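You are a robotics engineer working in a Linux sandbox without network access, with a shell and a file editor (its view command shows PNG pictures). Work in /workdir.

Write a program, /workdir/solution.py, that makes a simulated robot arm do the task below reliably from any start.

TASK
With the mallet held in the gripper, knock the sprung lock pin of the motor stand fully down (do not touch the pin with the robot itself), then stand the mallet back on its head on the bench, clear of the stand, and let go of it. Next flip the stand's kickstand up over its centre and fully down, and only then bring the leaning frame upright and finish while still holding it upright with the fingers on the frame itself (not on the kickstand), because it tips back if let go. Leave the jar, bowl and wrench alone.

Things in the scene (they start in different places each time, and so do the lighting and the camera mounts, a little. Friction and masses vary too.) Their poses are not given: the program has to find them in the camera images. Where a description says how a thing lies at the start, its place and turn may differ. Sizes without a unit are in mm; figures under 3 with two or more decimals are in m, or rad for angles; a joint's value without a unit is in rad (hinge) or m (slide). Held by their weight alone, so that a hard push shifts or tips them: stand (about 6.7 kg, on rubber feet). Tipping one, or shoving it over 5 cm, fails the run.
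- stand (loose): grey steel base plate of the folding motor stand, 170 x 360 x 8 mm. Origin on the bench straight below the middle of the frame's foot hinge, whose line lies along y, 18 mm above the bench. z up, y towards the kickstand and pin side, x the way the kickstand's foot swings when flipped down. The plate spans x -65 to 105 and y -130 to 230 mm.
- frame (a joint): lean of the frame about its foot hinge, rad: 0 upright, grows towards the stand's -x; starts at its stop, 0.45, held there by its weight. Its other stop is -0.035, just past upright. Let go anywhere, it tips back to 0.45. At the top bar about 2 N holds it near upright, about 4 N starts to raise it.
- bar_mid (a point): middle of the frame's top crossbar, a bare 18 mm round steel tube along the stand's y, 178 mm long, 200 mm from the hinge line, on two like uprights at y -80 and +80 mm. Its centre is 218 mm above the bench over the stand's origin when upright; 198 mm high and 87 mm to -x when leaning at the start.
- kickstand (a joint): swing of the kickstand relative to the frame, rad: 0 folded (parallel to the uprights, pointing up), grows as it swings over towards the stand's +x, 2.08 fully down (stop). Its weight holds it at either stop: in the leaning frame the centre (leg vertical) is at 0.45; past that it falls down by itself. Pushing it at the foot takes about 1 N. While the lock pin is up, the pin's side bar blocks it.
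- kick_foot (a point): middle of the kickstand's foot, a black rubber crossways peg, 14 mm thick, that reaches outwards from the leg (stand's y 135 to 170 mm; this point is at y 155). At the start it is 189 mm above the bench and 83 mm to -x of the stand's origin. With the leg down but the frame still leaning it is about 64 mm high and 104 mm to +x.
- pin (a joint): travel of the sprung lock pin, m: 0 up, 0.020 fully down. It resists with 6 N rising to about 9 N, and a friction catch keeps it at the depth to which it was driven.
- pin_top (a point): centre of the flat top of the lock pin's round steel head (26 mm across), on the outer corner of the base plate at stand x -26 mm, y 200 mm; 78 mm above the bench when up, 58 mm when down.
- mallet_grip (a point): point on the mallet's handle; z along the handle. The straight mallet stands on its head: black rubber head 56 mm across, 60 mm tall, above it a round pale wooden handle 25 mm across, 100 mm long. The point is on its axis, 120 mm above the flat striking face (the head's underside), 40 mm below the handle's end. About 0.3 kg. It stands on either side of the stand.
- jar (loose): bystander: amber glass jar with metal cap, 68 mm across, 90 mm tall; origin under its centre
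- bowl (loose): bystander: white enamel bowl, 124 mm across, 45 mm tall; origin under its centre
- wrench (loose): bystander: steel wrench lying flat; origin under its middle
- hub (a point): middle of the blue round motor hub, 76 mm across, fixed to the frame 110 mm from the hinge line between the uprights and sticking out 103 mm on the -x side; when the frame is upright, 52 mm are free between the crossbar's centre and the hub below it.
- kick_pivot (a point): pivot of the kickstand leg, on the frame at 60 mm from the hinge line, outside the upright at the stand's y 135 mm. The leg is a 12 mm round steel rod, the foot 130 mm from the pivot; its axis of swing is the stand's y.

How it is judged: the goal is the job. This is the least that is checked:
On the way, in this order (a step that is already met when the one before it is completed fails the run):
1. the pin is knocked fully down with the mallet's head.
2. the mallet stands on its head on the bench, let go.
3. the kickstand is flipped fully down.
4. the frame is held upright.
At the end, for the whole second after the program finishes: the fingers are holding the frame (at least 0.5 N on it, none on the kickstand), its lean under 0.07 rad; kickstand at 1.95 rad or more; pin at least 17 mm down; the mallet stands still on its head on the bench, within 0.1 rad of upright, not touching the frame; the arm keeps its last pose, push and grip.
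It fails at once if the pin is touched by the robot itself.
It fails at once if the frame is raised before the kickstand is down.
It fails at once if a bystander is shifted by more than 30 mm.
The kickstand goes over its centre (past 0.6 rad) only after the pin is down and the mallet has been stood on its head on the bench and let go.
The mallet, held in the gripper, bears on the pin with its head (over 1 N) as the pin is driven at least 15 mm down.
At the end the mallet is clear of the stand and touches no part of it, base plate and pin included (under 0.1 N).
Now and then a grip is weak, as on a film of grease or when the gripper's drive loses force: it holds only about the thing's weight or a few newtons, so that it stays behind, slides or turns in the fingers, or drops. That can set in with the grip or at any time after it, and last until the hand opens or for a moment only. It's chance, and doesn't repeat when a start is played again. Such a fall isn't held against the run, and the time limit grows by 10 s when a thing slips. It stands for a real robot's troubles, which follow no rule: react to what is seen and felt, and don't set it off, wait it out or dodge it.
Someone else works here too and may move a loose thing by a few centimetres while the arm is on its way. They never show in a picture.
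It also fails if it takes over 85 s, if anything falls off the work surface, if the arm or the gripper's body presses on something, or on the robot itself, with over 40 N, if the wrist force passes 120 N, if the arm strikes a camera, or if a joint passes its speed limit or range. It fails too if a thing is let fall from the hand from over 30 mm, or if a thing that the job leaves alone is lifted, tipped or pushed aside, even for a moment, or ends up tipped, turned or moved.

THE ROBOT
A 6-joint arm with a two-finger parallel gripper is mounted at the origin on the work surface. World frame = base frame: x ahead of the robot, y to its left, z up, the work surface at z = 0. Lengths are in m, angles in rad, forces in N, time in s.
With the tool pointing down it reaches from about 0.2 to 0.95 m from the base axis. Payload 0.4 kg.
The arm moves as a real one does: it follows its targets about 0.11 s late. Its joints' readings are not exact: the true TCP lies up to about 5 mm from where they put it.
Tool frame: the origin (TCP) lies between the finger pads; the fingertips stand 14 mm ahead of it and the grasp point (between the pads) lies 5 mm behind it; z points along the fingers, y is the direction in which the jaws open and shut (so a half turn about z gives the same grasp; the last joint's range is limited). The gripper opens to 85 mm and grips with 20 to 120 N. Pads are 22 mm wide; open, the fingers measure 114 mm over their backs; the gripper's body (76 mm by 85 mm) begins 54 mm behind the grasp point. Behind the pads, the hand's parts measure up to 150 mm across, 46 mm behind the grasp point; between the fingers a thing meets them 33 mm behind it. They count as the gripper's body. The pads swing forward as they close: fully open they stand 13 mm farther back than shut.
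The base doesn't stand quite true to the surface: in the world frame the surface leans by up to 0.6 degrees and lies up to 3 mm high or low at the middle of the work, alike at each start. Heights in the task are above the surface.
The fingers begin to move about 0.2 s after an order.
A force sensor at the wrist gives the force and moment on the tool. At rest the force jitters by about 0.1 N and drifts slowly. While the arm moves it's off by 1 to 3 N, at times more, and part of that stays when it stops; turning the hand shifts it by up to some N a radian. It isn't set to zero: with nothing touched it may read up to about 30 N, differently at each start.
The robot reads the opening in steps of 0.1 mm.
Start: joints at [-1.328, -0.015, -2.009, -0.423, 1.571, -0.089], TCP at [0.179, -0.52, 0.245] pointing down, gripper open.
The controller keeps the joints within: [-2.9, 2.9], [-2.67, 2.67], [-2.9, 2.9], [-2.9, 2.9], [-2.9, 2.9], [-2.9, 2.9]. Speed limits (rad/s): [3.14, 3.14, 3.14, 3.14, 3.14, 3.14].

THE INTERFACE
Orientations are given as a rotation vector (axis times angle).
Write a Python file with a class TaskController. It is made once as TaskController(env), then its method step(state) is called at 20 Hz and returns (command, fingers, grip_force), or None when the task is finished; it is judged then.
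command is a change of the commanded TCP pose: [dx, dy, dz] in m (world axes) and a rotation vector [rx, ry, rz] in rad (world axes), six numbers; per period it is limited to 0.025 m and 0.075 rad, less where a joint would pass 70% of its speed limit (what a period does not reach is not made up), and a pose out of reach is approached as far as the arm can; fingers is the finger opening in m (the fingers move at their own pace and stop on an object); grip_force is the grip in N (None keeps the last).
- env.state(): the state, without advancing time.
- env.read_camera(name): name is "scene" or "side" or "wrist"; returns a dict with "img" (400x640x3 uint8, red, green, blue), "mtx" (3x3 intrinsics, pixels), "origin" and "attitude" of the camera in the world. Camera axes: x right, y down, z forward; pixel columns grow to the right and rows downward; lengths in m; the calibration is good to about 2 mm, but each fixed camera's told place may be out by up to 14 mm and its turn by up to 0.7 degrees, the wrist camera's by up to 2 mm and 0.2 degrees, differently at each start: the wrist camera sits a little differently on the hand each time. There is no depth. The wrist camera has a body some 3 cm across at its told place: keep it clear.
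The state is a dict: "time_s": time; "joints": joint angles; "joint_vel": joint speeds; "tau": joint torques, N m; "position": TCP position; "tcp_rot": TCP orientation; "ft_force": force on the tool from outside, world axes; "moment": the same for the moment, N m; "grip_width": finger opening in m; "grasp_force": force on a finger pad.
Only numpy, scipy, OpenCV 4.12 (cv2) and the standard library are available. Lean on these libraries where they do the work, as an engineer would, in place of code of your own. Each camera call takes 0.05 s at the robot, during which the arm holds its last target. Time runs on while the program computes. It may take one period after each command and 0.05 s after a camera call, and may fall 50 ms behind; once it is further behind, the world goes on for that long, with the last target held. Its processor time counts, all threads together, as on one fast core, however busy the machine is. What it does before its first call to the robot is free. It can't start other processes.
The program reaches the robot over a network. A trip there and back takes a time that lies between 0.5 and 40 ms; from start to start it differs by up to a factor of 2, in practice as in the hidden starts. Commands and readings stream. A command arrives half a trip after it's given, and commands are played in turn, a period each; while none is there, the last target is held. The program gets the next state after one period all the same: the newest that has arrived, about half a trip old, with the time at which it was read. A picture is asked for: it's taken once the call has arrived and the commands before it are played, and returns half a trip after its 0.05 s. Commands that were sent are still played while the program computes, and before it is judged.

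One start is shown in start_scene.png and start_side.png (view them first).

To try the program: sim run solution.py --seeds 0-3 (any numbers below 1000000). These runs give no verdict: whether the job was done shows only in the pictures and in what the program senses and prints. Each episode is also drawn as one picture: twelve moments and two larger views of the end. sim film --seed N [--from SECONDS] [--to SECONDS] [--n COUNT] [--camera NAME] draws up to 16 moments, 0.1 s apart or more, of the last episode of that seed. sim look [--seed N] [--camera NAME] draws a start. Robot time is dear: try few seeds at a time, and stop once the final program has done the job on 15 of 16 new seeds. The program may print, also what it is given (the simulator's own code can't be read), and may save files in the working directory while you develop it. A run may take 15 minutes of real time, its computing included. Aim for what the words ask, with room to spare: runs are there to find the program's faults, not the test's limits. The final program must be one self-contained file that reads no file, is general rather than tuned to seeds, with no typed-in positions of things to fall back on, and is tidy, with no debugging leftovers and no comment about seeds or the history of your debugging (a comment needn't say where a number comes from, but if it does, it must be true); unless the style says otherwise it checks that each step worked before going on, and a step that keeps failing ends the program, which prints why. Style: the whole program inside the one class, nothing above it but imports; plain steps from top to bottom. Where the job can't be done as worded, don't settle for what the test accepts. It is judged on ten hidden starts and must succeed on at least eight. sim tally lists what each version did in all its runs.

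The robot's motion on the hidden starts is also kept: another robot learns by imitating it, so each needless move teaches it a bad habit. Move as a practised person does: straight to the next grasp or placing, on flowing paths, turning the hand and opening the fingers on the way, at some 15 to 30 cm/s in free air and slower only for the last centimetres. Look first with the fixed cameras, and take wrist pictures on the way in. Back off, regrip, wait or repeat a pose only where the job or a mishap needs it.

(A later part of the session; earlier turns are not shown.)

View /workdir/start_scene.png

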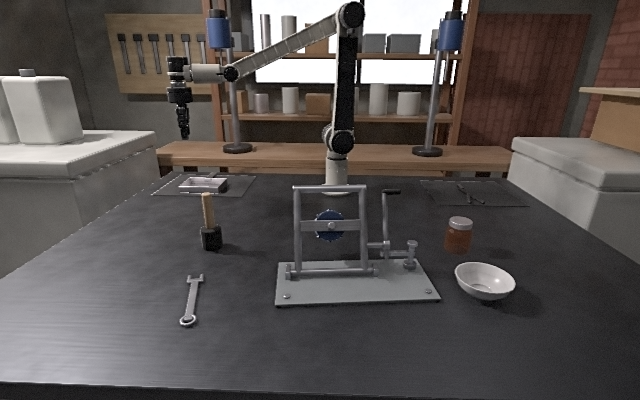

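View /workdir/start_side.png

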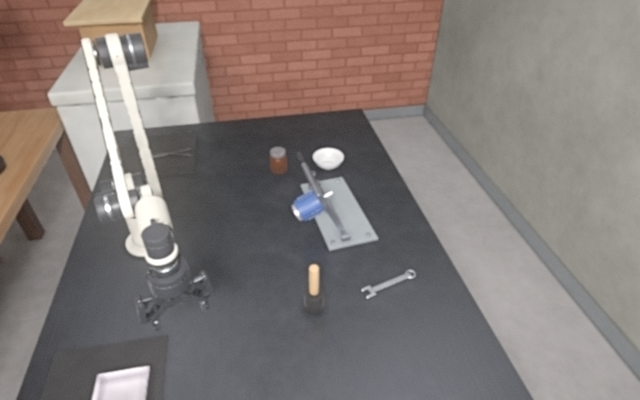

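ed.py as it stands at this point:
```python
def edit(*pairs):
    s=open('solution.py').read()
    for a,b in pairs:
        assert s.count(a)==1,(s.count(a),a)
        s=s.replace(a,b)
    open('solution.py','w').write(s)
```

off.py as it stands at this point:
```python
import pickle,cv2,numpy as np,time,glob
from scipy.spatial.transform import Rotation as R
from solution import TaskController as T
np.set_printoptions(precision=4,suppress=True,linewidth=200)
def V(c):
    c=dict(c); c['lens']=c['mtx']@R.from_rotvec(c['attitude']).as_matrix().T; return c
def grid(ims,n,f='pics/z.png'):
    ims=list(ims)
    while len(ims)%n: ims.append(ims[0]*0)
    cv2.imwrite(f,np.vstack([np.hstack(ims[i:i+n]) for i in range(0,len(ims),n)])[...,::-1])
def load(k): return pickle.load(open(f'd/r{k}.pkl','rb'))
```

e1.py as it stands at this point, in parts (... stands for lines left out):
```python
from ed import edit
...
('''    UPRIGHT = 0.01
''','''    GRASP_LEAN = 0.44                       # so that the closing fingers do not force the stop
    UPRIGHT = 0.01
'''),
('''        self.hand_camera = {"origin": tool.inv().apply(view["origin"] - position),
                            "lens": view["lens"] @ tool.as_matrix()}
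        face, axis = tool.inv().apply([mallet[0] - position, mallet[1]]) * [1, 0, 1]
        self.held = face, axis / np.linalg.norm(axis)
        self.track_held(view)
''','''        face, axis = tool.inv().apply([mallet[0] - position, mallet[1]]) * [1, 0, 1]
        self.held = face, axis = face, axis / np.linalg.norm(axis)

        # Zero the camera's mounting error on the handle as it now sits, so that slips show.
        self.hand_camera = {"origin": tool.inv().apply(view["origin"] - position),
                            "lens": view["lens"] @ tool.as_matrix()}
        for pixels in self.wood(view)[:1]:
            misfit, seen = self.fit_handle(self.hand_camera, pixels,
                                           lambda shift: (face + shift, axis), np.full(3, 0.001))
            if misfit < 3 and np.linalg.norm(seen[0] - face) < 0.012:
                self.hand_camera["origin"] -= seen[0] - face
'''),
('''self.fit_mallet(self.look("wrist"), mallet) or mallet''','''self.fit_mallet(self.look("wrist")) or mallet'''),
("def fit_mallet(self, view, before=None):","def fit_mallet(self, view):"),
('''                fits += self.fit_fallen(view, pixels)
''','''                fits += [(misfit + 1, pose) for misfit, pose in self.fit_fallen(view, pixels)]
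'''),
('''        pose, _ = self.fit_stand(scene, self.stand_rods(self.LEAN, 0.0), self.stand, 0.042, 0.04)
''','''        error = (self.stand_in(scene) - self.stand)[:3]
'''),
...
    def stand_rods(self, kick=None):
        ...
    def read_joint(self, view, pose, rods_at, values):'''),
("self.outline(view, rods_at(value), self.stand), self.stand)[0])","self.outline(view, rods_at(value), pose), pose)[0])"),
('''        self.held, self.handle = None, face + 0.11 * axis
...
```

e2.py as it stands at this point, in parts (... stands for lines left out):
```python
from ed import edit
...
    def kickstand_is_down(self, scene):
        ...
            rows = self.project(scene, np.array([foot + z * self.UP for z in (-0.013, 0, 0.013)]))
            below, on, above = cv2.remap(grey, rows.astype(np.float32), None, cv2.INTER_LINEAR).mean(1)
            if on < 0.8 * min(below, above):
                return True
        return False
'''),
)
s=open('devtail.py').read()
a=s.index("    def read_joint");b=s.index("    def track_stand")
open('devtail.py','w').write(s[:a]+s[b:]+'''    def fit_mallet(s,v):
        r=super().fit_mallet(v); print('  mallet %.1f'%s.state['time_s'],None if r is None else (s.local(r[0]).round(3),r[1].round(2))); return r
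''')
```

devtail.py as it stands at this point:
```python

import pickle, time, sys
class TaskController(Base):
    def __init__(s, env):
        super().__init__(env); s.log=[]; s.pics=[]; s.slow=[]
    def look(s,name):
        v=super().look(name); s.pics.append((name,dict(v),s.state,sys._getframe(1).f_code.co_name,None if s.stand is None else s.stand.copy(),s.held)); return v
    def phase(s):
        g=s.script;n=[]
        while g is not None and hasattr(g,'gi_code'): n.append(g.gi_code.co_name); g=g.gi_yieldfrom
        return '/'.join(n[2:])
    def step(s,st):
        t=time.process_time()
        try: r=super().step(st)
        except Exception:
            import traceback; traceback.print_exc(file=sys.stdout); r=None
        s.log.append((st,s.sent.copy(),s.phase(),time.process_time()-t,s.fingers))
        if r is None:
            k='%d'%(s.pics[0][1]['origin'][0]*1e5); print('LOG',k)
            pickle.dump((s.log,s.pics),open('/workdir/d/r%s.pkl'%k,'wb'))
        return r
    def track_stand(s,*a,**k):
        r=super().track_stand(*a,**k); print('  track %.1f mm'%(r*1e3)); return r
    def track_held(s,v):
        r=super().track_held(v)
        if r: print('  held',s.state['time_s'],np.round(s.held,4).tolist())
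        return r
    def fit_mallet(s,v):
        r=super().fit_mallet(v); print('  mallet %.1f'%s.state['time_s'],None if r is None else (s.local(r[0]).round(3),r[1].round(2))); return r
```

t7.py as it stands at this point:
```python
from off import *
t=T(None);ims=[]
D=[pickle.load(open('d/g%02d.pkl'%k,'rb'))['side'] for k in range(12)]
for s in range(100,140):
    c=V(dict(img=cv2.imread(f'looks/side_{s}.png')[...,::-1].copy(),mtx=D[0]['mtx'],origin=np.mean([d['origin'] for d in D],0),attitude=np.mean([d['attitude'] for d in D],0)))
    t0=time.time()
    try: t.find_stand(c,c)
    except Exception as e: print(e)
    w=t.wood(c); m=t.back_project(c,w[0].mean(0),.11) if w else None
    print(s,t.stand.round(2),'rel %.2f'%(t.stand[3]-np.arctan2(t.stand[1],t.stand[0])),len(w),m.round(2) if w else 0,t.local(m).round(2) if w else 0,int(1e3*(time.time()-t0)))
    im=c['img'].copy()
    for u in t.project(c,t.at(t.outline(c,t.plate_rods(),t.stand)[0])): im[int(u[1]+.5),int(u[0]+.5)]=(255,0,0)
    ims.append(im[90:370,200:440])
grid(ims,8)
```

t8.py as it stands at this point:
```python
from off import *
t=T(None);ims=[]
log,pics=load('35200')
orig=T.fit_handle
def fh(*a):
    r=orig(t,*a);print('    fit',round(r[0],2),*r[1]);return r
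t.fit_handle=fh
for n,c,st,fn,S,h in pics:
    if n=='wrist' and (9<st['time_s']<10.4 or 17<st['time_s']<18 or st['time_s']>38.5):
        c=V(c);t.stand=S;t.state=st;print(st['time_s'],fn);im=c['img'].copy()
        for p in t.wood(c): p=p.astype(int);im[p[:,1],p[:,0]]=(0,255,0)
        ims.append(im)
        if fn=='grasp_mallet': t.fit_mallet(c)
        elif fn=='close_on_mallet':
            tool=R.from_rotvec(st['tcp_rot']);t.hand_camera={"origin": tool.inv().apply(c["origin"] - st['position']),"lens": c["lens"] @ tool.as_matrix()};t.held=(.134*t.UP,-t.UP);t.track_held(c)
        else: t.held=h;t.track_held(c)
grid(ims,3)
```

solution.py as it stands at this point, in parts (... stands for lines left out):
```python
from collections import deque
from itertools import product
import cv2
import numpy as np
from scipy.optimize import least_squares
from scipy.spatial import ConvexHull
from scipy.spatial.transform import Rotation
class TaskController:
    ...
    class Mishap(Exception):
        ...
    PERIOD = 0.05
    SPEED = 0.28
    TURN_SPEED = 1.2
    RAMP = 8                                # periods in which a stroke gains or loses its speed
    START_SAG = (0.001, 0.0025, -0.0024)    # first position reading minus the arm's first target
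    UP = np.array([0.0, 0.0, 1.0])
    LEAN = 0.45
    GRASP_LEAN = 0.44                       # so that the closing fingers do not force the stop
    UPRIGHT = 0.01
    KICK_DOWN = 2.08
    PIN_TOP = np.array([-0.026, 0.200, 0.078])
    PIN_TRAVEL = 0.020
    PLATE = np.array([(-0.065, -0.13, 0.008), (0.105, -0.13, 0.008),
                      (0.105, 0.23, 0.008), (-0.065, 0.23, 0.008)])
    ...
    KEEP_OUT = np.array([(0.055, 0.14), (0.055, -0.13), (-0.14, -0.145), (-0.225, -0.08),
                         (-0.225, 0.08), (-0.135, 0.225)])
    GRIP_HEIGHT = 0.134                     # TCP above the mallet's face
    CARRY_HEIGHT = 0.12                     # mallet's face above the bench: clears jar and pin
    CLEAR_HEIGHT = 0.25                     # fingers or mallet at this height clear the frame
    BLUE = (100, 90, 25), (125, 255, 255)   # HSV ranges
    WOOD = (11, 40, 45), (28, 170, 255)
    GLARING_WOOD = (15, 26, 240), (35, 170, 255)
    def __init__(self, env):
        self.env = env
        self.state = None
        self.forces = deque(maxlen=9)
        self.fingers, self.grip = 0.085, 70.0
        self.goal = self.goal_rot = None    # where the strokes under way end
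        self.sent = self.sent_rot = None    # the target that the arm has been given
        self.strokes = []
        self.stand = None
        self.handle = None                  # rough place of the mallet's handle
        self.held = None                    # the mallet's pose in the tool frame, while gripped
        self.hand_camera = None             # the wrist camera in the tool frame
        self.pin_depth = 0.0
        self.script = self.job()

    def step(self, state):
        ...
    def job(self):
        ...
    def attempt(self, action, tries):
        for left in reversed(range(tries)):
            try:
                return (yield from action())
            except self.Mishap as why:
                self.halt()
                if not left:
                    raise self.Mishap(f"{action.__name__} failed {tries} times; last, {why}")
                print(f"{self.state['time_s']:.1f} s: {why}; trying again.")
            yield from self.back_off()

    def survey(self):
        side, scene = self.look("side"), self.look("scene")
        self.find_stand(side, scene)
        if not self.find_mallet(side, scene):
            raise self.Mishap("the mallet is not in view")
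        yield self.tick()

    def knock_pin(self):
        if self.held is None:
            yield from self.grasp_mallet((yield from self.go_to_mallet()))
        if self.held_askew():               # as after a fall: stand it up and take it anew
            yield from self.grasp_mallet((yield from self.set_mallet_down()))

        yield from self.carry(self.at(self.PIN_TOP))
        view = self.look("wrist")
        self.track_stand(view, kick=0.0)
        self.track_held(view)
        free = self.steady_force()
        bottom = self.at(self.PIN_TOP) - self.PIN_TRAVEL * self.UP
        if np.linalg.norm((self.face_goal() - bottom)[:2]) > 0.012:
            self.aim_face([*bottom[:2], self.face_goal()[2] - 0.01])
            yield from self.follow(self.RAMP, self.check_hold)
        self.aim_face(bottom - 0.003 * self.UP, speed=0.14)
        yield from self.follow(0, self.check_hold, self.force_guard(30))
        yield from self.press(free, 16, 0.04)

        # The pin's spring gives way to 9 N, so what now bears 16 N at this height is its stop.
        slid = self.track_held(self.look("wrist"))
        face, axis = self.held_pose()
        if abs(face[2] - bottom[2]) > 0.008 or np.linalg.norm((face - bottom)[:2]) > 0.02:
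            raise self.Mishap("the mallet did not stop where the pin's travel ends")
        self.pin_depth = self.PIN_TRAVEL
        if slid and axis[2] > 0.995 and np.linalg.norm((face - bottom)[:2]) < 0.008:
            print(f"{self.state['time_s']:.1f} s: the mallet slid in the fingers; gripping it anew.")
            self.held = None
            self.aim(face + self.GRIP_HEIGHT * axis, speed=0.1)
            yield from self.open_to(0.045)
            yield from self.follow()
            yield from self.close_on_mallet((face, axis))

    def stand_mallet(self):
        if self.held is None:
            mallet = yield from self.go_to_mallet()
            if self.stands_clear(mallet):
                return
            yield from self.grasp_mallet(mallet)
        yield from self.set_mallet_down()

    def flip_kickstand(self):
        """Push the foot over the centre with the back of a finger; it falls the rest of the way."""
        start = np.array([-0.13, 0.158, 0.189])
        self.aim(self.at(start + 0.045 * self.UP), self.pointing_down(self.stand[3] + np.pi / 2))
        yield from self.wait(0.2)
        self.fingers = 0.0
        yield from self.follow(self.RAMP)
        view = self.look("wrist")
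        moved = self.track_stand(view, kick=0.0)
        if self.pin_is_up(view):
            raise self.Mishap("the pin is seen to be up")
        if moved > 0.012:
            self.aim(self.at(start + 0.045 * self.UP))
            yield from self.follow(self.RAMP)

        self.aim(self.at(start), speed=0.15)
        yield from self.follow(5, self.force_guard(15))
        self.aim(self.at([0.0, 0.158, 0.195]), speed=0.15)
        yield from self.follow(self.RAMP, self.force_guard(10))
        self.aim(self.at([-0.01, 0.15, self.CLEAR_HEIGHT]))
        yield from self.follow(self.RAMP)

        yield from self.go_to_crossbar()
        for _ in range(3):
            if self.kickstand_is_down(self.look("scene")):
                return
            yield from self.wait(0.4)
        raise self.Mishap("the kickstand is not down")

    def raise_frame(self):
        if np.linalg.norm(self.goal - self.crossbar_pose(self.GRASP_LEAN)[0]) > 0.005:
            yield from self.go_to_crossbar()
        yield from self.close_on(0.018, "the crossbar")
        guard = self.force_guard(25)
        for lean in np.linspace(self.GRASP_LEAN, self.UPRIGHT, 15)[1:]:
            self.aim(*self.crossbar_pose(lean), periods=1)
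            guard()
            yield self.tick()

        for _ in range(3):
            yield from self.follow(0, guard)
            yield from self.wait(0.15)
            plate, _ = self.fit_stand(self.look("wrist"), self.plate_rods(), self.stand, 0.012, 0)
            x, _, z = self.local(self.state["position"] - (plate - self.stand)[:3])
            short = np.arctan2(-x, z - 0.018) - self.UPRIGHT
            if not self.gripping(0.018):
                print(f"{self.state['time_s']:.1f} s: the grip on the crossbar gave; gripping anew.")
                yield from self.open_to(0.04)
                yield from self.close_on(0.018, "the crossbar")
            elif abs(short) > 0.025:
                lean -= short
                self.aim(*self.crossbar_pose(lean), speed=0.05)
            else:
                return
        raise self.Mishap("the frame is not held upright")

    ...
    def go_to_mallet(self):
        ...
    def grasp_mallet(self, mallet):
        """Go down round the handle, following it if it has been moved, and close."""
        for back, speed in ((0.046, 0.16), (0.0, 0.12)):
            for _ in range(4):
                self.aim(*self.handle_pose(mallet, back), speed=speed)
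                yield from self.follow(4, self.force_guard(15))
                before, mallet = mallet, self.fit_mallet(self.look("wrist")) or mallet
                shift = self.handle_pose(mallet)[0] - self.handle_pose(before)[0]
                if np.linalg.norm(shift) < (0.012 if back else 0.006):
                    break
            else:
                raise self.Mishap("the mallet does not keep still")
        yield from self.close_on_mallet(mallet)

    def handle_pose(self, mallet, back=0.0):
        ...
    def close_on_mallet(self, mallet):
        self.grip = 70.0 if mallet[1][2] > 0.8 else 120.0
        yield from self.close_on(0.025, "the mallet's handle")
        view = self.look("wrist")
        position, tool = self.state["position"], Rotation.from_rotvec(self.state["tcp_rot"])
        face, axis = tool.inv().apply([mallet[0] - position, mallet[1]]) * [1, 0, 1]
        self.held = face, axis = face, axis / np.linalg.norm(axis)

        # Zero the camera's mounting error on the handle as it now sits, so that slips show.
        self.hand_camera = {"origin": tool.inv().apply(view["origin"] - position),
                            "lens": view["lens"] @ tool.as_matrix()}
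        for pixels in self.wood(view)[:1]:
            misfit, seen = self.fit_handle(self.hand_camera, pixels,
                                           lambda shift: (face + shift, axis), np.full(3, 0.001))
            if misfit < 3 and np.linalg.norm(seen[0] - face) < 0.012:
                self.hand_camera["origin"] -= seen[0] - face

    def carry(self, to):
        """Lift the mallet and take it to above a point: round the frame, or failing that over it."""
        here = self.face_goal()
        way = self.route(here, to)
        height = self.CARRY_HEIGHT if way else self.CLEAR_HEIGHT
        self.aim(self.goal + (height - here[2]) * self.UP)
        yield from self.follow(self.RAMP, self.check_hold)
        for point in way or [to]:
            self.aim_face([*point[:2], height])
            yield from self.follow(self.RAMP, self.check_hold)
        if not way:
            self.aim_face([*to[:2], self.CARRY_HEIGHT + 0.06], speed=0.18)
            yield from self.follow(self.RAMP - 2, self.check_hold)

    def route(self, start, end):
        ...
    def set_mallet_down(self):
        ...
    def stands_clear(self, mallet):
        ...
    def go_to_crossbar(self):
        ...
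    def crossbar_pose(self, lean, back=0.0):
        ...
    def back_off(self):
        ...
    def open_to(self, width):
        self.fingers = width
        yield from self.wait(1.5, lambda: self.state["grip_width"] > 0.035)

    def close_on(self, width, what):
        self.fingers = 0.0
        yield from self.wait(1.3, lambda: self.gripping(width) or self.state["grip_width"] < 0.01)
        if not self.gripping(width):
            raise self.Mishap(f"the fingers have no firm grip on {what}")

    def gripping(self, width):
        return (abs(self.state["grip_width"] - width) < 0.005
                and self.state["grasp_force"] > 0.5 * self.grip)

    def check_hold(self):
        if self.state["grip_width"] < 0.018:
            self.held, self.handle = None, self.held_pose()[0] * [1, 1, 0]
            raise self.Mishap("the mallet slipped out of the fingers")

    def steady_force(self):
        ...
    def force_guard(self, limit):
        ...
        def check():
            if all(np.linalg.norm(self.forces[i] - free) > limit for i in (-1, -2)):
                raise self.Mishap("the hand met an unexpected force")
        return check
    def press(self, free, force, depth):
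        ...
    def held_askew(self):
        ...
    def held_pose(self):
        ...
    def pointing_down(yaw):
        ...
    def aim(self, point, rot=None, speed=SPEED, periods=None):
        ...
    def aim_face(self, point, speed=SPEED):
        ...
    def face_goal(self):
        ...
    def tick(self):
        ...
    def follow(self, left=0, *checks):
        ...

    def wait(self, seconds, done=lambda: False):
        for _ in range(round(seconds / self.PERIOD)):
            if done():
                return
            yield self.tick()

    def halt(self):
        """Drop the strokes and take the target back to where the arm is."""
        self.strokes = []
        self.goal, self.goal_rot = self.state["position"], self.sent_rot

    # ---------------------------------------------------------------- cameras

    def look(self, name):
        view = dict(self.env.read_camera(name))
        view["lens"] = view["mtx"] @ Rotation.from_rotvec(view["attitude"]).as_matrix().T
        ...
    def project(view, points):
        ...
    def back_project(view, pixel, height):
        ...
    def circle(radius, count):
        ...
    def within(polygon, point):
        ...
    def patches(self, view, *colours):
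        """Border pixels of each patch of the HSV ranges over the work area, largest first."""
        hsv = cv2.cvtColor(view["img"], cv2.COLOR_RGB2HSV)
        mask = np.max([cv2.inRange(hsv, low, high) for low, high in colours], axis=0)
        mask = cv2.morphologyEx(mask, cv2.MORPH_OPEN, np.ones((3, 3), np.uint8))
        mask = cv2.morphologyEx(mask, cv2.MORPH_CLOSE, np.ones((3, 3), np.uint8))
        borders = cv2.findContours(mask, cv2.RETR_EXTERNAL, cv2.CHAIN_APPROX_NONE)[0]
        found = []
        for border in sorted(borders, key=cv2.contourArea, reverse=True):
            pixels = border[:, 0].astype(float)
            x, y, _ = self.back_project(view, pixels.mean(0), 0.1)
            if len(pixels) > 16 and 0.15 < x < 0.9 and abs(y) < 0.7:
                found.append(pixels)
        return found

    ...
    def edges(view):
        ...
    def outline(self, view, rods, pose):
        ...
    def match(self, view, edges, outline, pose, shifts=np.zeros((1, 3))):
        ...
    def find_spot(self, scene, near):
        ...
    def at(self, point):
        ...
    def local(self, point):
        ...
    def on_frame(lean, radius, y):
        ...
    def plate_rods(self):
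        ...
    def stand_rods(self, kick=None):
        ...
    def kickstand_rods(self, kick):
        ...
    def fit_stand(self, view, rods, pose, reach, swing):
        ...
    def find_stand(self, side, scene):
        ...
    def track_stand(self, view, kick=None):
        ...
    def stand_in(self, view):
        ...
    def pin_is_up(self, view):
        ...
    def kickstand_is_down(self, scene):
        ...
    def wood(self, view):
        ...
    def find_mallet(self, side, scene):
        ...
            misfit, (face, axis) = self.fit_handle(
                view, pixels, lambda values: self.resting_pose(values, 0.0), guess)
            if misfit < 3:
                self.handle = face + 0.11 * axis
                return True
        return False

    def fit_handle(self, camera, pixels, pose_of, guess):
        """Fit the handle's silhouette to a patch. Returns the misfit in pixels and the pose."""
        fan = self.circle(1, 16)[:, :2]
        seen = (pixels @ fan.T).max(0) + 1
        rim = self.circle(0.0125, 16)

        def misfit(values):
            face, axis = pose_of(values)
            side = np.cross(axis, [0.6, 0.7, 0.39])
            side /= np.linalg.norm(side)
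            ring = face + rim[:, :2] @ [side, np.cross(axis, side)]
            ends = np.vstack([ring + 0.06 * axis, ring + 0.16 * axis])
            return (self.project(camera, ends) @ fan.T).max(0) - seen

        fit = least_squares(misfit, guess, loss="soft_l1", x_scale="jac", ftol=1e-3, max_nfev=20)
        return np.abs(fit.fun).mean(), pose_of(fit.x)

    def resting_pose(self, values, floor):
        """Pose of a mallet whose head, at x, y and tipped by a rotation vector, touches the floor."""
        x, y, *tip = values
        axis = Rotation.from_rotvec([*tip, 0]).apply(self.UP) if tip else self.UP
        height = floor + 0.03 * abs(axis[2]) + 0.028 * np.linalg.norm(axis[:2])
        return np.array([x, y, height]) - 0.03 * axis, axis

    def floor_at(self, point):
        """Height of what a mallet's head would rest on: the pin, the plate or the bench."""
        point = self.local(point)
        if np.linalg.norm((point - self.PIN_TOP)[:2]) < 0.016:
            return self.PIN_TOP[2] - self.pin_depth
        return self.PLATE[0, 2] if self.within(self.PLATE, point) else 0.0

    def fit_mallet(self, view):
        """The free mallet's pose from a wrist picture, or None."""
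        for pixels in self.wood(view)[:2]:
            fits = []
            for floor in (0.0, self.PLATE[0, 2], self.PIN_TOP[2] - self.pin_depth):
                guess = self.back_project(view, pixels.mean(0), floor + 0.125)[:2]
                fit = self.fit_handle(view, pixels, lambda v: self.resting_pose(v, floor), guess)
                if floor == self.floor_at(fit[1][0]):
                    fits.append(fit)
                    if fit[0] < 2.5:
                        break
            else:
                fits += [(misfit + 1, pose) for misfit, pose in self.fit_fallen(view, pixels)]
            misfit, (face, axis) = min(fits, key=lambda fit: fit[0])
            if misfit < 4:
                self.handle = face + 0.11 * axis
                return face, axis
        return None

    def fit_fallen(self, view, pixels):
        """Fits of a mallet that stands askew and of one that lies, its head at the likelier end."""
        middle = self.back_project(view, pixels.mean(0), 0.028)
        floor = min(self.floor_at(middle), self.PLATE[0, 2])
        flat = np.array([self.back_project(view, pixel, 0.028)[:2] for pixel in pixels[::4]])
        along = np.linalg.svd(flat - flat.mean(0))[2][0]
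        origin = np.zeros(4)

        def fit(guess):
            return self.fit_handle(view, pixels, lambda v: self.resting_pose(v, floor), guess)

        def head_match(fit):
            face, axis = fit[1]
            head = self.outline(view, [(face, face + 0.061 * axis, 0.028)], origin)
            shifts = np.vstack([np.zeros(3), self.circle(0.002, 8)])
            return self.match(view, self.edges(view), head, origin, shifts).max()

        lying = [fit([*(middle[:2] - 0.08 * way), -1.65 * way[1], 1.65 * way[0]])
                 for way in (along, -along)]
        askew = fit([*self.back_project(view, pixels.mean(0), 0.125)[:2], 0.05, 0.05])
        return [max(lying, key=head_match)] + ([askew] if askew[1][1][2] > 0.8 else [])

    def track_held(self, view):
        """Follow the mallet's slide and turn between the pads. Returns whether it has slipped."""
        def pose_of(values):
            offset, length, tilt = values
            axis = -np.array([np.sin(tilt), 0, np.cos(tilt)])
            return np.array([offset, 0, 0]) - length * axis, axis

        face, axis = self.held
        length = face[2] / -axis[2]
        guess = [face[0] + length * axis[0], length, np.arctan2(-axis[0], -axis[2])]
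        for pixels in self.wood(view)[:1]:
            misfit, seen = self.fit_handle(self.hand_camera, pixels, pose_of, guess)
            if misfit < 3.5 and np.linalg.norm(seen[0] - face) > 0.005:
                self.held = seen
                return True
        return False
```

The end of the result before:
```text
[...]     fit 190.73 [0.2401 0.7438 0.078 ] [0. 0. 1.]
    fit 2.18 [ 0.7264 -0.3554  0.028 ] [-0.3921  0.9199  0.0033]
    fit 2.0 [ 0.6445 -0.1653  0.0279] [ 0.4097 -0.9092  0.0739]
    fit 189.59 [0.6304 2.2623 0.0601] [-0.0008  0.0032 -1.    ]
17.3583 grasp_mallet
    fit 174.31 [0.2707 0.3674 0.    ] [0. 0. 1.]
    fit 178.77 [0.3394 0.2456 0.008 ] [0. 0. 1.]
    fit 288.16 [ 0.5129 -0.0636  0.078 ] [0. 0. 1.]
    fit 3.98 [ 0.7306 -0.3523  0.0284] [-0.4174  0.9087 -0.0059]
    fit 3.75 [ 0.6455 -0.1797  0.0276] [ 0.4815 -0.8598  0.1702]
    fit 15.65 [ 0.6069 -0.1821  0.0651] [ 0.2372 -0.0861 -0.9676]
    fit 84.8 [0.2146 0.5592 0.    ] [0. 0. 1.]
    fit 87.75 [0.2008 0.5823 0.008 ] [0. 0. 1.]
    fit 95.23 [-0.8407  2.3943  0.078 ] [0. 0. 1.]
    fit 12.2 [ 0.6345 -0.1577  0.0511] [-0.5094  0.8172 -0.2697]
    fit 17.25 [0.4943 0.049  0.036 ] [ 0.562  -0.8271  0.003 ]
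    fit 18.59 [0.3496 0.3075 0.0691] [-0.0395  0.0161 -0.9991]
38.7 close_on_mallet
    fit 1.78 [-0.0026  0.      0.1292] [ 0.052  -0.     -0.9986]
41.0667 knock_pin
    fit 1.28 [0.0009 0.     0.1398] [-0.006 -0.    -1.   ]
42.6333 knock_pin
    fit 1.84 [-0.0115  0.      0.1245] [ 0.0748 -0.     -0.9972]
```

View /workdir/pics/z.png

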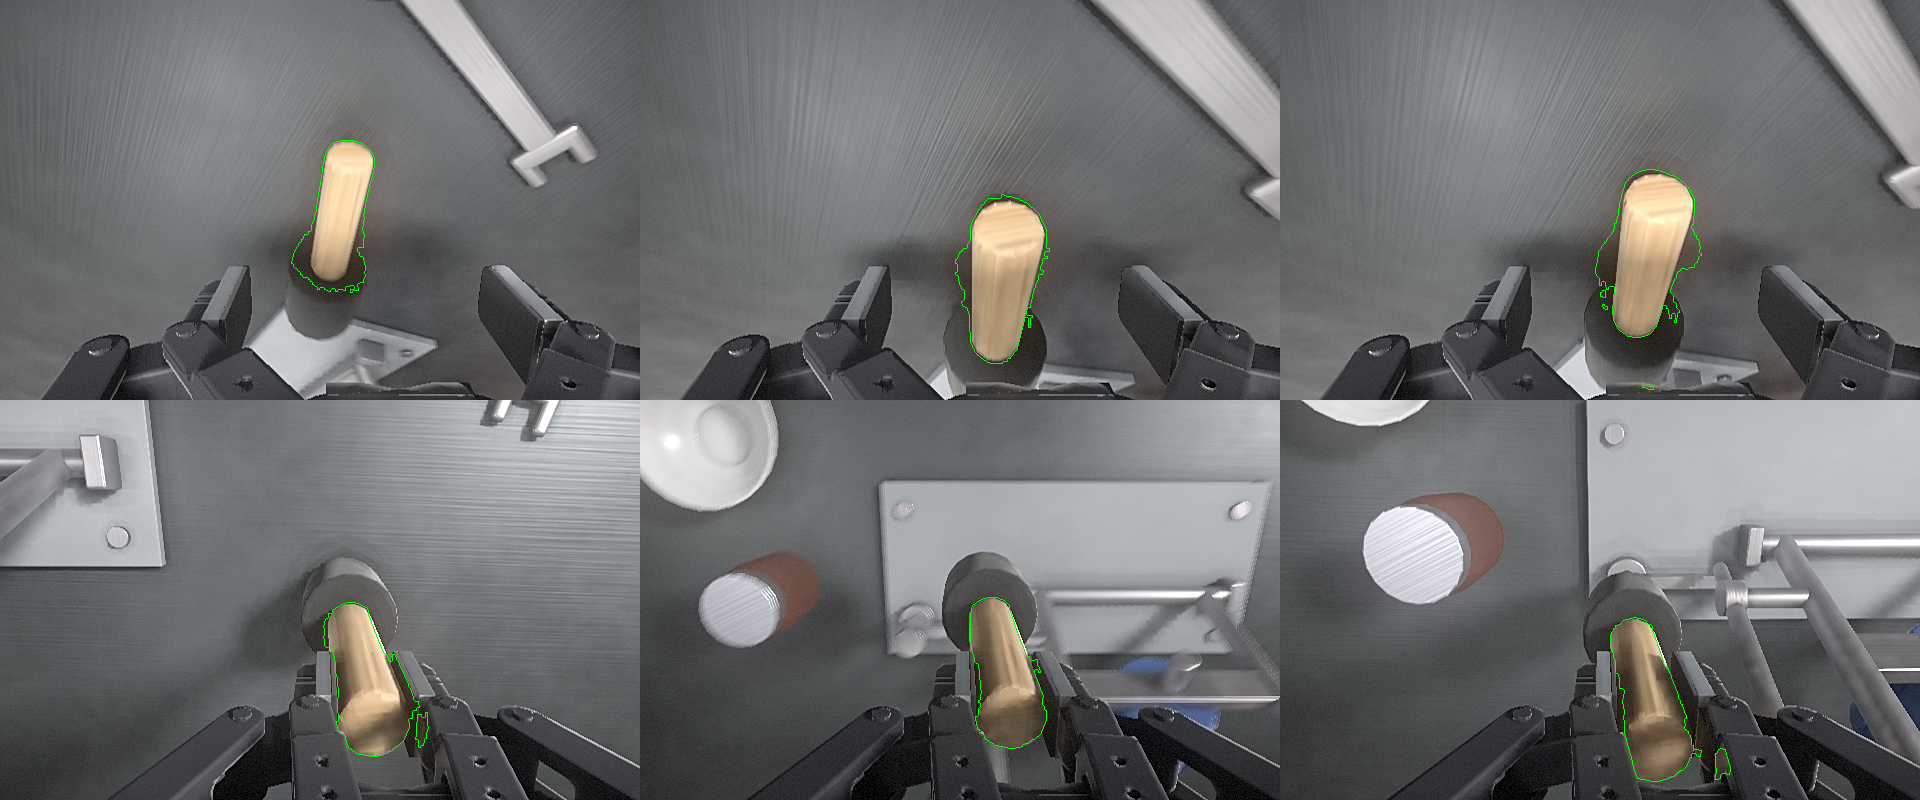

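```bash
cd /workdir; cat > e5.py <<'E'
from ed import edit
edit(
('''        mask = cv2.morphologyEx(mask, cv2.MORPH_OPEN''','''        mask[cv2.multiply(hsv[..., 1], hsv[..., 2], scale=1 / 255) < 22] = 0    # mere tints
        mask = cv2.morphologyEx(mask, cv2.MORPH_OPEN'''),
('''                self.halt()
''','''                if self.strokes:
                    self.halt(self.sent)
'''),
('''    def halt(self):
        """Drop the strokes and take the target back to where the arm is."""
        self.strokes = []
        self.goal, self.goal_rot = self.state["position"], self.sent_rot
''','''    def halt(self, point):
        """Drop the strokes under way and stay at a point."""
        self.strokes = []
        self.goal, self.goal_rot = point, self.sent_rot
'''),
('''                raise self.Mishap("the hand met an unexpected force")
''','''                self.halt(self.state["position"])
                raise self.Mishap("the hand met an unexpected force")
'''),
('''        if abs(face[2] - bottom[2]) > 0.008 or np.linalg.norm((face - bottom)[:2]) > 0.02:
''','''        beside = np.linalg.norm((face - bottom)[:2])
        if abs(face[2] - bottom[2]) > 0.013 or beside > 0.025:
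'''),
('''        if slid and axis[2] > 0.995 and np.linalg.norm((face - bottom)[:2]) < 0.008:
            print(f"{self.state['time_s']:.1f} s: the mallet slid in the fingers; gripping it anew.")
            self.held = None
            self.aim(face + self.GRIP_HEIGHT * axis, speed=0.1)
            yield from self.open_to(0.045)
            yield from self.follow()
            yield from self.close_on_mallet((face, axis))
''','''        if slid and axis[2] > 0.997 and beside < 0.007:     # it can stand on the pin unheld
            yield from self.regrip_mallet(np.array([*face[:2], bottom[2]]))
'''),
('''    def carry(self, to):
''','''    def regrip_mallet(self, face):
        """Loosen the fingers round the standing mallet and close them again."""
        self.note("the mallet slides in the fingers; gripping it anew")
        self.held, self.handle = None, face + 0.11 * self.UP
        yield from self.open_to(0.045)
        self.aim(*self.handle_pose((face, self.UP)), speed=0.1)
        yield from self.follow(4)
        yield from self.close_on_mallet((face, self.UP))

    def lift(self, height):
        """Raise the mallet's face to a height. A grip that gives at lift-off is taken anew."""
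        for tries_left in (2, 1, 0):
            start, (rest, axis) = self.state["position"], self.held_pose()
            standing = axis[2] > 0.997 and rest[2] < self.floor_at(rest) + 0.008
            self.aim(self.goal + (height - self.face_goal()[2]) * self.UP)
            if not (standing and tries_left):
                break
            yield from self.wait(0.6, lambda: self.state["position"][2] > start[2] + 0.008)
            if self.state["grasp_force"] > 0.85 * self.grip:
                break
            self.halt(self.state["position"])
            self.aim(start, speed=0.1)
            yield from self.follow(0, self.check_hold)
            yield from self.regrip_mallet(rest)
        yield from self.follow(self.RAMP, self.check_hold)

    def carry(self, to):
'''),
('''        here = self.face_goal()
        way = self.route(here, to)
''','''        way = self.route(self.face_goal(), to)
'''),
('''        self.aim(self.goal + (height - here[2]) * self.UP)
        yield from self.follow(self.RAMP, self.check_hold)
''','''        yield from self.lift(height)
'''),
('''                print(f"{self.state['time_s']:.1f} s: {why}; trying again.")
''','''                self.note(f"{why}; trying again")
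'''),
('''    def survey(self):
''','''    def note(self, text):
        print(f"{self.state['time_s']:.1f} s: {text}.")

    def survey(self):
'''),
('''                print(f"{self.state['time_s']:.1f} s: the grip on the crossbar gave; gripping anew.")
                yield from self.open_to(0.04)
''','''                self.note("the grip on the crossbar gave; gripping it anew")
                yield from self.open_to(min(self.state["grip_width"] + 0.02, 0.085))
'''),
('''        self.fingers = width
        yield from self.wait(1.5, lambda: self.state["grip_width"] > 0.035)
''','''        """Open the fingers, waiting only until they have let go."""
        self.fingers = width
        loose = min(self.state["grip_width"] + 0.012, width - 0.003)
        yield from self.wait(1.5, lambda: self.state["grip_width"] > loose)
'''),
('''        return (abs(self.state["grip_width"] - width) < 0.005
''','''        """The reading is some mm less than the thing's width, as the fingers flex."""
        return (width - 0.008 < self.state["grip_width"] < width + 0.005
'''),
('''self.gripping(width) or self.state["grip_width"] < 0.01)''','''self.gripping(width) or self.state["grip_width"] < 0.008)'''),
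('''        if self.state["grip_width"] < 0.018:''','''        if self.state["grip_width"] < 0.016:'''),
("else 120.0","else 100.0"),
('''self.fit_mallet(self.look("wrist")) or mallet''','''self.fit_mallet(self.look("wrist"), mallet) or mallet'''),
("def fit_mallet(self, view):","def fit_mallet(self, view, before=None):"),
('''                fits += [(misfit + 1, pose) for misfit, pose in self.fit_fallen(view, pixels)]
''','''                fallen = self.fit_fallen(view, pixels, before)
                fits += [(misfit + 1, pose) for misfit, pose in fallen]
'''),
("def fit_fallen(self, view, pixels):","def fit_fallen(self, view, pixels, before):"),
('''            face, axis = fit[1]
''','''            face, axis = fit[1]
            if before is not None and before[1][2] < 0.8:
                return axis @ before[1]
'''),
("start + 0.045 * self.UP), self.pointing","start + 0.05 * self.UP), self.pointing"),
("self.aim(self.at(start + 0.045 * self.UP))","self.aim(self.at(start + 0.05 * self.UP))"),
)
s=open('devtail.py').read().replace("fit_mallet(s,v)","fit_mallet(s,v,*a)").replace("super().fit_mallet(v)","super().fit_mallet(v,*a)")
open('devtail.py','w').write(s)
E
python3 e5.py; python3 t8.py; python3 t7.py | awk '{print $1,$(NF-9),$(NF-8),$(NF-7),$(NF-6),$(NF-5),$(NF-4)}' | column -c 200; cat > t9.py <<'E'
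from off import *
t=T(None)
for k in range(12):
    d=pickle.load(open('d/g%02d.pkl'%k,'rb'));a,b=V(d['side']),V(d['scene'])
    t.find_mallet(a,b);h=t.handle;blank=dict(a,img=a['img']*0)
    t.handle=None;t.find_mallet(a,blank);h1=t.handle;t.handle=None;t.find_mallet(blank,b);print(h,h1,t.handle)
for f in glob.glob('d/r*.pkl'):
    log,pics=pickle.load(open(f,'rb'));out=[]
    for n,c,st,fn,S,h in pics:
        if n=='wrist' and fn=='close_on_mallet':
            c=V(c);tool=R.from_rotvec(st['tcp_rot']);cam={"origin": tool.inv().apply(c["origin"] - st['position']),"lens": c["lens"] @ tool.as_matrix()};first=True
        elif n=='wrist' and h is not None and fn in('knock_pin','set_mallet_down'): c=V(c)
        else: continue
        m,(fa,ax)=t.fit_handle(cam,t.wood(c)[0],lambda v:(np.array([v[0],v[3],0])+v[1]*np.array([np.sin(v[2]),0,np.cos(v[2])]),-np.array([np.sin(v[2]),0,np.cos(v[2])])),[0,.134,0,0])
        out.append('%.1f:%s'%(m,(fa*1e3).round().astype(int)))
    print(f,*out)
E
python3 t9.py
```

```bash
cd /workdir; python3 t8.py >/dev/null
```

View /workdir/pics/z.png

```text
9.3917 grasp_mallet
    fit 73.99 [ 0.7152 -0.3169  0.    ] [0. 0. 1.]
    fit 90.44 [ 0.7183 -0.3217  0.008 ] [0. 0. 1.]
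    fit 232.96 [0.3885 0.3244 0.078 ] [0. 0. 1.]
    fit 0.73 [ 0.7247 -0.3546  0.0282] [-0.3841  0.9233 -0.003 ]
    fit 0.76 [ 0.6407 -0.1523  0.028 ] [ 0.3847 -0.923   0.0073]
    fit 0.73 [ 0.7247 -0.3546  0.0282] [-0.3841  0.9233 -0.003 ]
10.2083 grasp_mallet
    fit 159.78 [-0.7954  2.5083  0.    ] [0. 0. 1.]
    fit 159.42 [-4.6821  8.8645  0.008 ] [0. 0. 1.]
    fit 193.55 [0.1286 0.6291 0.078 ] [0. 0. 1.]
    fit 0.61 [ 0.7251 -0.3538  0.0287] [-0.3912  0.9202 -0.012 ]
    fit 1.14 [ 0.6392 -0.1516  0.028 ] [ 0.3912 -0.9203  0.0002]
    fit 188.36 [0.6145 2.2516 0.0601] [-0.0006  0.0022 -1.    ]
17.3583 grasp_mallet
    fit 174.05 [0.2577 0.414  0.    ] [0. 0. 1.]
    fit 178.0 [0.3221 0.3891 0.008 ] [0. 0. 1.]
    fit 189.37 [-0.499   1.4506  0.078 ] [0. 0. 1.]
    fit 0.54 [ 0.7295 -0.3511  0.029 ] [-0.4175  0.9085 -0.017 ]
    fit 1.38 [ 0.6387 -0.1534  0.028 ] [ 0.4211 -0.9069  0.0131]
    fit 17.42 [ 0.603  -0.1823  0.0656] [ 0.2981 -0.0052 -0.9545]
38.7 close_on_mallet
    fit 1.1 [-0.0038  0.      0.1363] [ 0.0255 -0.     -0.9997]
41.0667 knock_pin
    fit 1.5 [-0.0006  0.      0.1451] [-0.0183 -0.     -0.9998]
42.6333 knock_pin
    fit 2.31 [-0.0137  0.      0.1305] [ 0.0606 -0.     -0.9982]
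[ 0.4881 -0.2732  0.115 ] [ 0.4924 -0.2703  0.11  ] [ 0.4759 -0.2756  0.11  ]
[ 0.4318 -0.3714  0.095 ] [ 0.4314 -0.3809  0.11  ] [ 0.468  -0.3618  0.11  ]
[0.4918 0.381  0.125 ] [0.4967 0.3885 0.11  ] [0.4606 0.4088 0.11  ]
[0.4626 0.384  0.11  ] [0.4641 0.3735 0.11  ] [0.4638 0.3875 0.11  ]
[0.5277 0.3867 0.125 ] [0.5287 0.4146 0.11  ] [0.5026 0.3935 0.11  ]
[0.388  0.4193 0.12  ] [0.3834 0.4435 0.11  ] [0.3692 0.4199 0.11  ]
[0.445 0.448 0.125] [0.449  0.4594 0.11  ] [0.413  0.4752 0.11  ]
[ 0.4484 -0.238   0.115 ] [ 0.4491 -0.2365  0.11  ] [ 0.442 -0.238  0.11 ]
[0.3759 0.3895 0.115 ] [0.3752 0.4038 0.11  ] [0.37   0.3818 0.11  ]
[0.3528 0.2081 0.145 ] [0.3564 0.2358 0.11  ] None
[0.4503 0.2641 0.1   ] [0.4506 0.247  0.11  ] [0.4769 0.2575 0.11  ]
[0.4492 0.3709 0.12  ] [0.4443 0.3966 0.11  ] [0.4346 0.3649 0.11  ]
d/r37219.pkl 0.9:[ -4   3 150] 0.6:[ -1   3 151] 0.5:[-22   2 152] 0.4:[-20   2 151]
d/r34786.pkl 0.7:[ -3   2 150] 0.9:[ -3   3 158] 0.8:[ -6   3 155] 1.1:[ -3   4 162]
d/r35674.pkl
d/r34819.pkl 1.2:[ -4   2 140] 1.1:[ -4   2 141] 1.1:[ -9   2 142] 1.1:[ -4   2 142]
d/r35534.pkl 1.1:[ -3   2 146] 0.9:[ -2   1 140] 0.8:[ -7   2 143] 0.8:[ -3   1 140]
d/r35200.pkl 1.2:[ -4   0 137] 7.3:[ 48  10 161] 7.4:[ 30   9 172] 1.0:[ -3   1 139] 0.5:[  1   2 155] 1.1:[-12   3 144]
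d/r34415.pkl 7.7:[ 21  13 182] 7.2:[ 20  13 182] 0.6:[ -5   1 141] 0.7:[ -5   1 142] 0.5:[ -3   1 148] 0.5:[  0   1 150]
d/r36393.pkl
d/r34188.pkl 0.9:[ -3   3 147] 1.0:[ -2   3 146] 1.0:[ -7   2 145] 0.9:[ -3   2 146]
d/r36943.pkl 1.1:[ -3   1 144] 1.0:[ -2   2 144] 1.0:[ -6   2 144] 1.0:[ -2   2 144]
d/r36591.pkl 0.9:[ -4   2 142] 0.7:[ -4   3 147] 0.9:[ -6   2 144] 0.8:[ -4   3 147]
d/r35924.pkl 9.9:[-99   2  17] 4.4:[97  5 85] 1.5:[ -5   3 145] 1.1:[ -4   2 143] 1.1:[ -8   3 146] 1.1:[ -4   3 144]
d/r33289.pkl 0.7:[ -3   0 138] 0.6:[ -3   2 145] 0.4:[ -8   1 148] 0.7:[ -3   2 143] 0.7:[ -2   1 135]
bash: column: command not found
```

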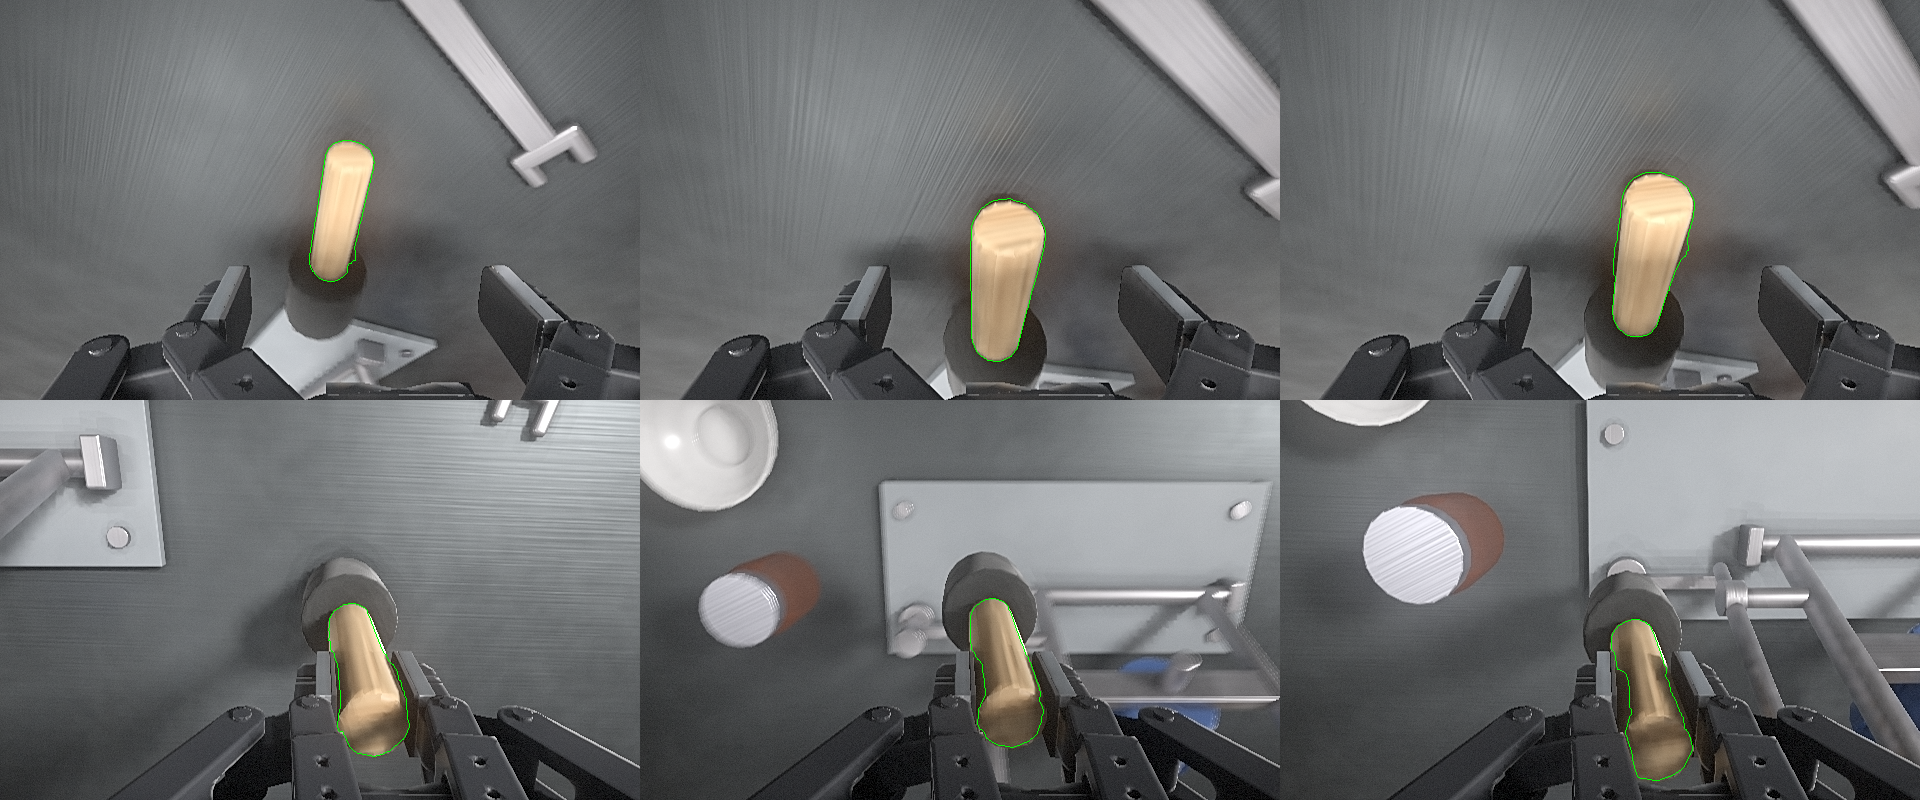

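```bash
cd /workdir; cat > e6.py <<'E'
from ed import edit
s=open('solution.py').read()
def between(a,b): return s[s.index(a):s.index(b) if b else None]
edit(
(between('        self.held = face, axis = face, axis / np','    def regrip_mallet'),
'''        self.held = face, axis / np.linalg.norm(axis)
        camera = {"origin": tool.inv().apply(view["origin"] - position),
                  "lens": view["lens"] @ tool.as_matrix()}
        wood = self.wood(view)
        self.at_grasp = (camera, self.held, self.misfit(camera, wood[0], self.held)) if wood else None

'''),
("        self.hand_camera = None             # the wrist camera in the tool frame\n",
 "        self.at_grasp = None                # wrist camera, mallet and misfit when it was gripped\n"),
(between('    def fit_handle','    def resting_pose'),
'''    def misfit(self, camera, pixels, mallet):
        """Pixels by which the handle's silhouette reaches beyond a patch, in 16 directions."""
        face, axis = mallet
        fan = self.circle(1, 16)[:, :2]
        side = np.cross(axis, [0.6, 0.7, 0.39])
        side /= np.linalg.norm(side)
        ring = face + 0.0125 * fan @ [side, np.cross(axis, side)]
        ends = self.project(camera, np.vstack([ring + 0.06 * axis, ring + 0.16 * axis]))
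        return (ends @ fan.T).max(0) - (pixels @ fan.T).max(0) - 1

    def fit_handle(self, camera, pixels, pose_of, guess, bias=0):
        """Fit the handle's silhouette to a patch. Returns the mean misfit and the pose."""
        fit = least_squares(lambda values: self.misfit(camera, pixels, pose_of(values)) - bias, guess,
                            loss="soft_l1", x_scale="jac", ftol=1e-3, max_nfev=20)
        return np.abs(fit.fun).mean(), pose_of(fit.x)

'''),
(between('    def track_held',None),
'''    def track_held(self, view):
        """Follow the mallet's slide and turn between the pads. Returns how far it has slid."""
        wood = self.wood(view)
        if not (wood and self.at_grasp):
            return 0.0
        camera, (face, axis), bias = self.at_grasp
        length = (face[2] + 0.008) / -axis[2]           # to the middle of the pads' hold
        pivot = face + length * axis

        def pose_of(values):
            turned = Rotation.from_rotvec([0, values[1], 0]).apply(axis)
            return pivot - values[0] * turned, turned

        misfit, seen = self.fit_handle(camera, wood[0], pose_of, [length, 0.0], bias)
        if misfit > 4:
            return 0.0
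        if np.linalg.norm(seen[0] - self.held[0]) > 0.004:
            self.held = seen
        return abs(np.linalg.norm(seen[0] - pivot) - length)
'''),
("if slid and axis[2] > 0.997 and beside < 0.007:     # it","if slid > 0.005 and axis[2] > 0.997 and beside < 0.007:     # it"),
)
s=open('devtail.py').read().replace("if r: print('  held',s.state['time_s'],","if r>.002: print('  held',s.state['time_s'],round(r,4),")
open('devtail.py','w').write(s)
E
python3 e6.py; cat > t9.py <<'E'
from off import *
t=T(None)
orig=T.fit_handle
def fh(*a):
    r=orig(t,*a);out.append('%.1f:%s'%(r[0],(r[1][0]*1e3).round(1)[[0,2]]));return r
t.fit_handle=fh
for f in glob.glob('d/r*.pkl'):
    log,pics=pickle.load(open(f,'rb'));out=[]
    for i,(n,c,st,fn,S,h) in enumerate(pics):
        if n=='wrist' and fn=='close_on_mallet':
            c=V(c);tool=R.from_rotvec(st['tcp_rot']);cam={"origin": tool.inv().apply(c["origin"] - st['position']),"lens": c["lens"] @ tool.as_matrix()}
            t.held=pics[i+1][5];t.at_grasp=cam,t.held,t.misfit(cam,t.wood(c)[0],t.held);out.append('| %s'%(t.held[0]*1e3).round(1)[[0,2]])
        elif n=='wrist' and h is not None and fn in('knock_pin','set_mallet_down'): t.track_held(V(c))
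    print(f,*out)
E
python3 t9.py; python3 t7.py | cut -d']' -f1,2 | paste - -
```

```text
d/r37219.pkl | [  0.5 134.5] 0.7:[  2.9 136.9] 1.1:[-16.2 137.3] 1.0:[-13.7 137.7]
d/r34786.pkl | [  0.5 134.7] 0.8:[ -0.  135.1] 0.7:[ -2.1 134.9] 0.9:[ -0.3 135.4]
d/r35674.pkl
d/r34819.pkl | [ -0.4 134.6] 0.3:[ -0.1 134.6] 0.4:[ -4.8 134.5] 0.4:[ -0.6 134.8]
d/r35534.pkl | [  0.4 134.5] 0.6:[  2.1 134.1] 0.6:[ -2.8 133.9] 0.7:[  1.7 134.2]
100 [0.52 0.02 0.   0.05] rel 0.00 1 [ 0.39 -0.28  0.11	101 [ 0.68 -0.13  0.    0.04] rel 0.23 1 [ 0.48 -0.32  0.11
102 [ 0.61 -0.06  0.    0.24] rel 0.33 1 [ 0.45 -0.24  0.11	103 [ 0.57 -0.11  0.    0.14] rel 0.34 1 [0.51 0.47 0.11
104 [ 0.56  0.02  0.   -0.13] rel -0.17 1 [0.49 0.42 0.11	105 [0.55 0.04 0.   0.18] rel 0.11 1 [0.41 0.31 0.11
106 [ 0.54 -0.05  0.    0.08] rel 0.17 2 [ 0.87 -0.09  0.11	107 [ 0.6  -0.11  0.   -0.13] rel 0.06 1 [0.55 0.29 0.11
108 [ 0.56  0.02  0.   -0.08] rel -0.11 1 [0.47 0.42 0.11	109 [ 0.61 -0.05  0.   -0.39] rel -0.31 1 [ 0.45 -0.2   0.11
110 [ 0.54 -0.14  0.   -0.47] rel -0.21 1 [0.57 0.34 0.11	111 [ 0.67 -0.04  0.   -0.02] rel 0.05 1 [0.38 0.38 0.11
112 [ 0.56  0.    0.   -0.28] rel -0.28 1 [0.44 0.34 0.11	113 [ 0.58 -0.13  0.    0.4 ] rel 0.62 1 [ 0.52 -0.34  0.11
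114 [ 0.65  0.    0.   -0.03] rel -0.03 2 [ 0.84 -0.12  0.11	115 [ 0.68 -0.11  0.    0.09] rel 0.25 1 [0.33 0.37 0.11
116 [ 0.63 -0.03  0.    0.54] rel 0.58 1 [0.45 0.42 0.11	117 [ 0.65 -0.13  0.   -0.5 ] rel -0.30 1 [ 0.37 -0.25  0.11
118 [ 0.65 -0.06  0.   -0.03] rel 0.05 1 [0.44 0.38 0.11	119 [ 0.69 -0.07  0.    0.27] rel 0.37 1 [ 0.54 -0.21  0.11
120 [ 0.66 -0.17  0.   -0.24] rel 0.01 1 [ 0.51 -0.34  0.11	121 [ 0.52 -0.06  0.   -0.07] rel 0.04 1 [0.54 0.37 0.11
122 [ 0.64 -0.06  0.   -0.07] rel 0.03 1 [0.59 0.32 0.11	123 [ 0.69 -0.05  0.    0.24] rel 0.32 1 [0.4  0.39 0.11
124 [ 0.65 -0.16  0.   -0.23] rel 0.01 1 [0.56 0.29 0.11	125 [0.71 0.03 0.   0.11] rel 0.07 1 [ 0.43 -0.23  0.11
126 [ 0.57 -0.06  0.   -0.21] rel -0.11 2 [ 0.53 -0.26  0.11	127 [ 0.61 -0.05  0.    0.11] rel 0.19 1 [0.44 0.32 0.11
128 [ 0.52 -0.06  0.   -0.11] rel 0.00 1 [0.53 0.33 0.11	129 [ 0.69 -0.02  0.    0.5 ] rel 0.53 1 [0.54 0.34 0.11
130 [ 0.64 -0.22  0.   -0.31] rel 0.03 1 [0.31 0.41 0.11	131 [ 0.62 -0.16  0.   -0.24] rel 0.01 1 [0.58 0.35 0.11
132 [ 0.66 -0.09  0.    0.04] rel 0.18 1 [0.63 0.19 0.11	133 [ 0.58 -0.11  0.    0.12] rel 0.32 1 [ 0.39 -0.22  0.11
134 [ 0.66 -0.14  0.   -0.36] rel -0.15 1 [0.53 0.41 0.11	135 [ 0.55 -0.03  0.    0.49] rel 0.55 1 [ 0.59 -0.31  0.11
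136 [ 0.49 -0.17  0.   -0.44] rel -0.11 1 [ 0.38 -0.38  0.11	137 [ 0.49 -0.15  0.   -0.12] rel 0.18 1 [ 0.36 -0.4   0.11
138 [ 0.63 -0.12  0.   -0.18] rel 0.01 1 [0.62 0.39 0.11	139 [ 0.66 -0.08  0.    0.31] rel 0.43 1 [ 0.55 -0.24  0.11
Traceback (most recent call last):
  File "/workdir/t9.py", line 12, in <module>
    t.held=pics[i+1][5];t.at_grasp=cam,t.held,t.misfit(cam,t.wood(c)[0],t.held);out.append('| %s'%(t.held[0]*1e3).round(1)[[0,2]])
                                              ~~~~~~~~^^^^^^^^^^^^^^^^^^^^^^^^^
  File "/workdir/solution.py", line 700, in misfit
    face, axis = mallet
    ^^^^^^^^^^
TypeError: cannot unpack non-iterable NoneType object
```

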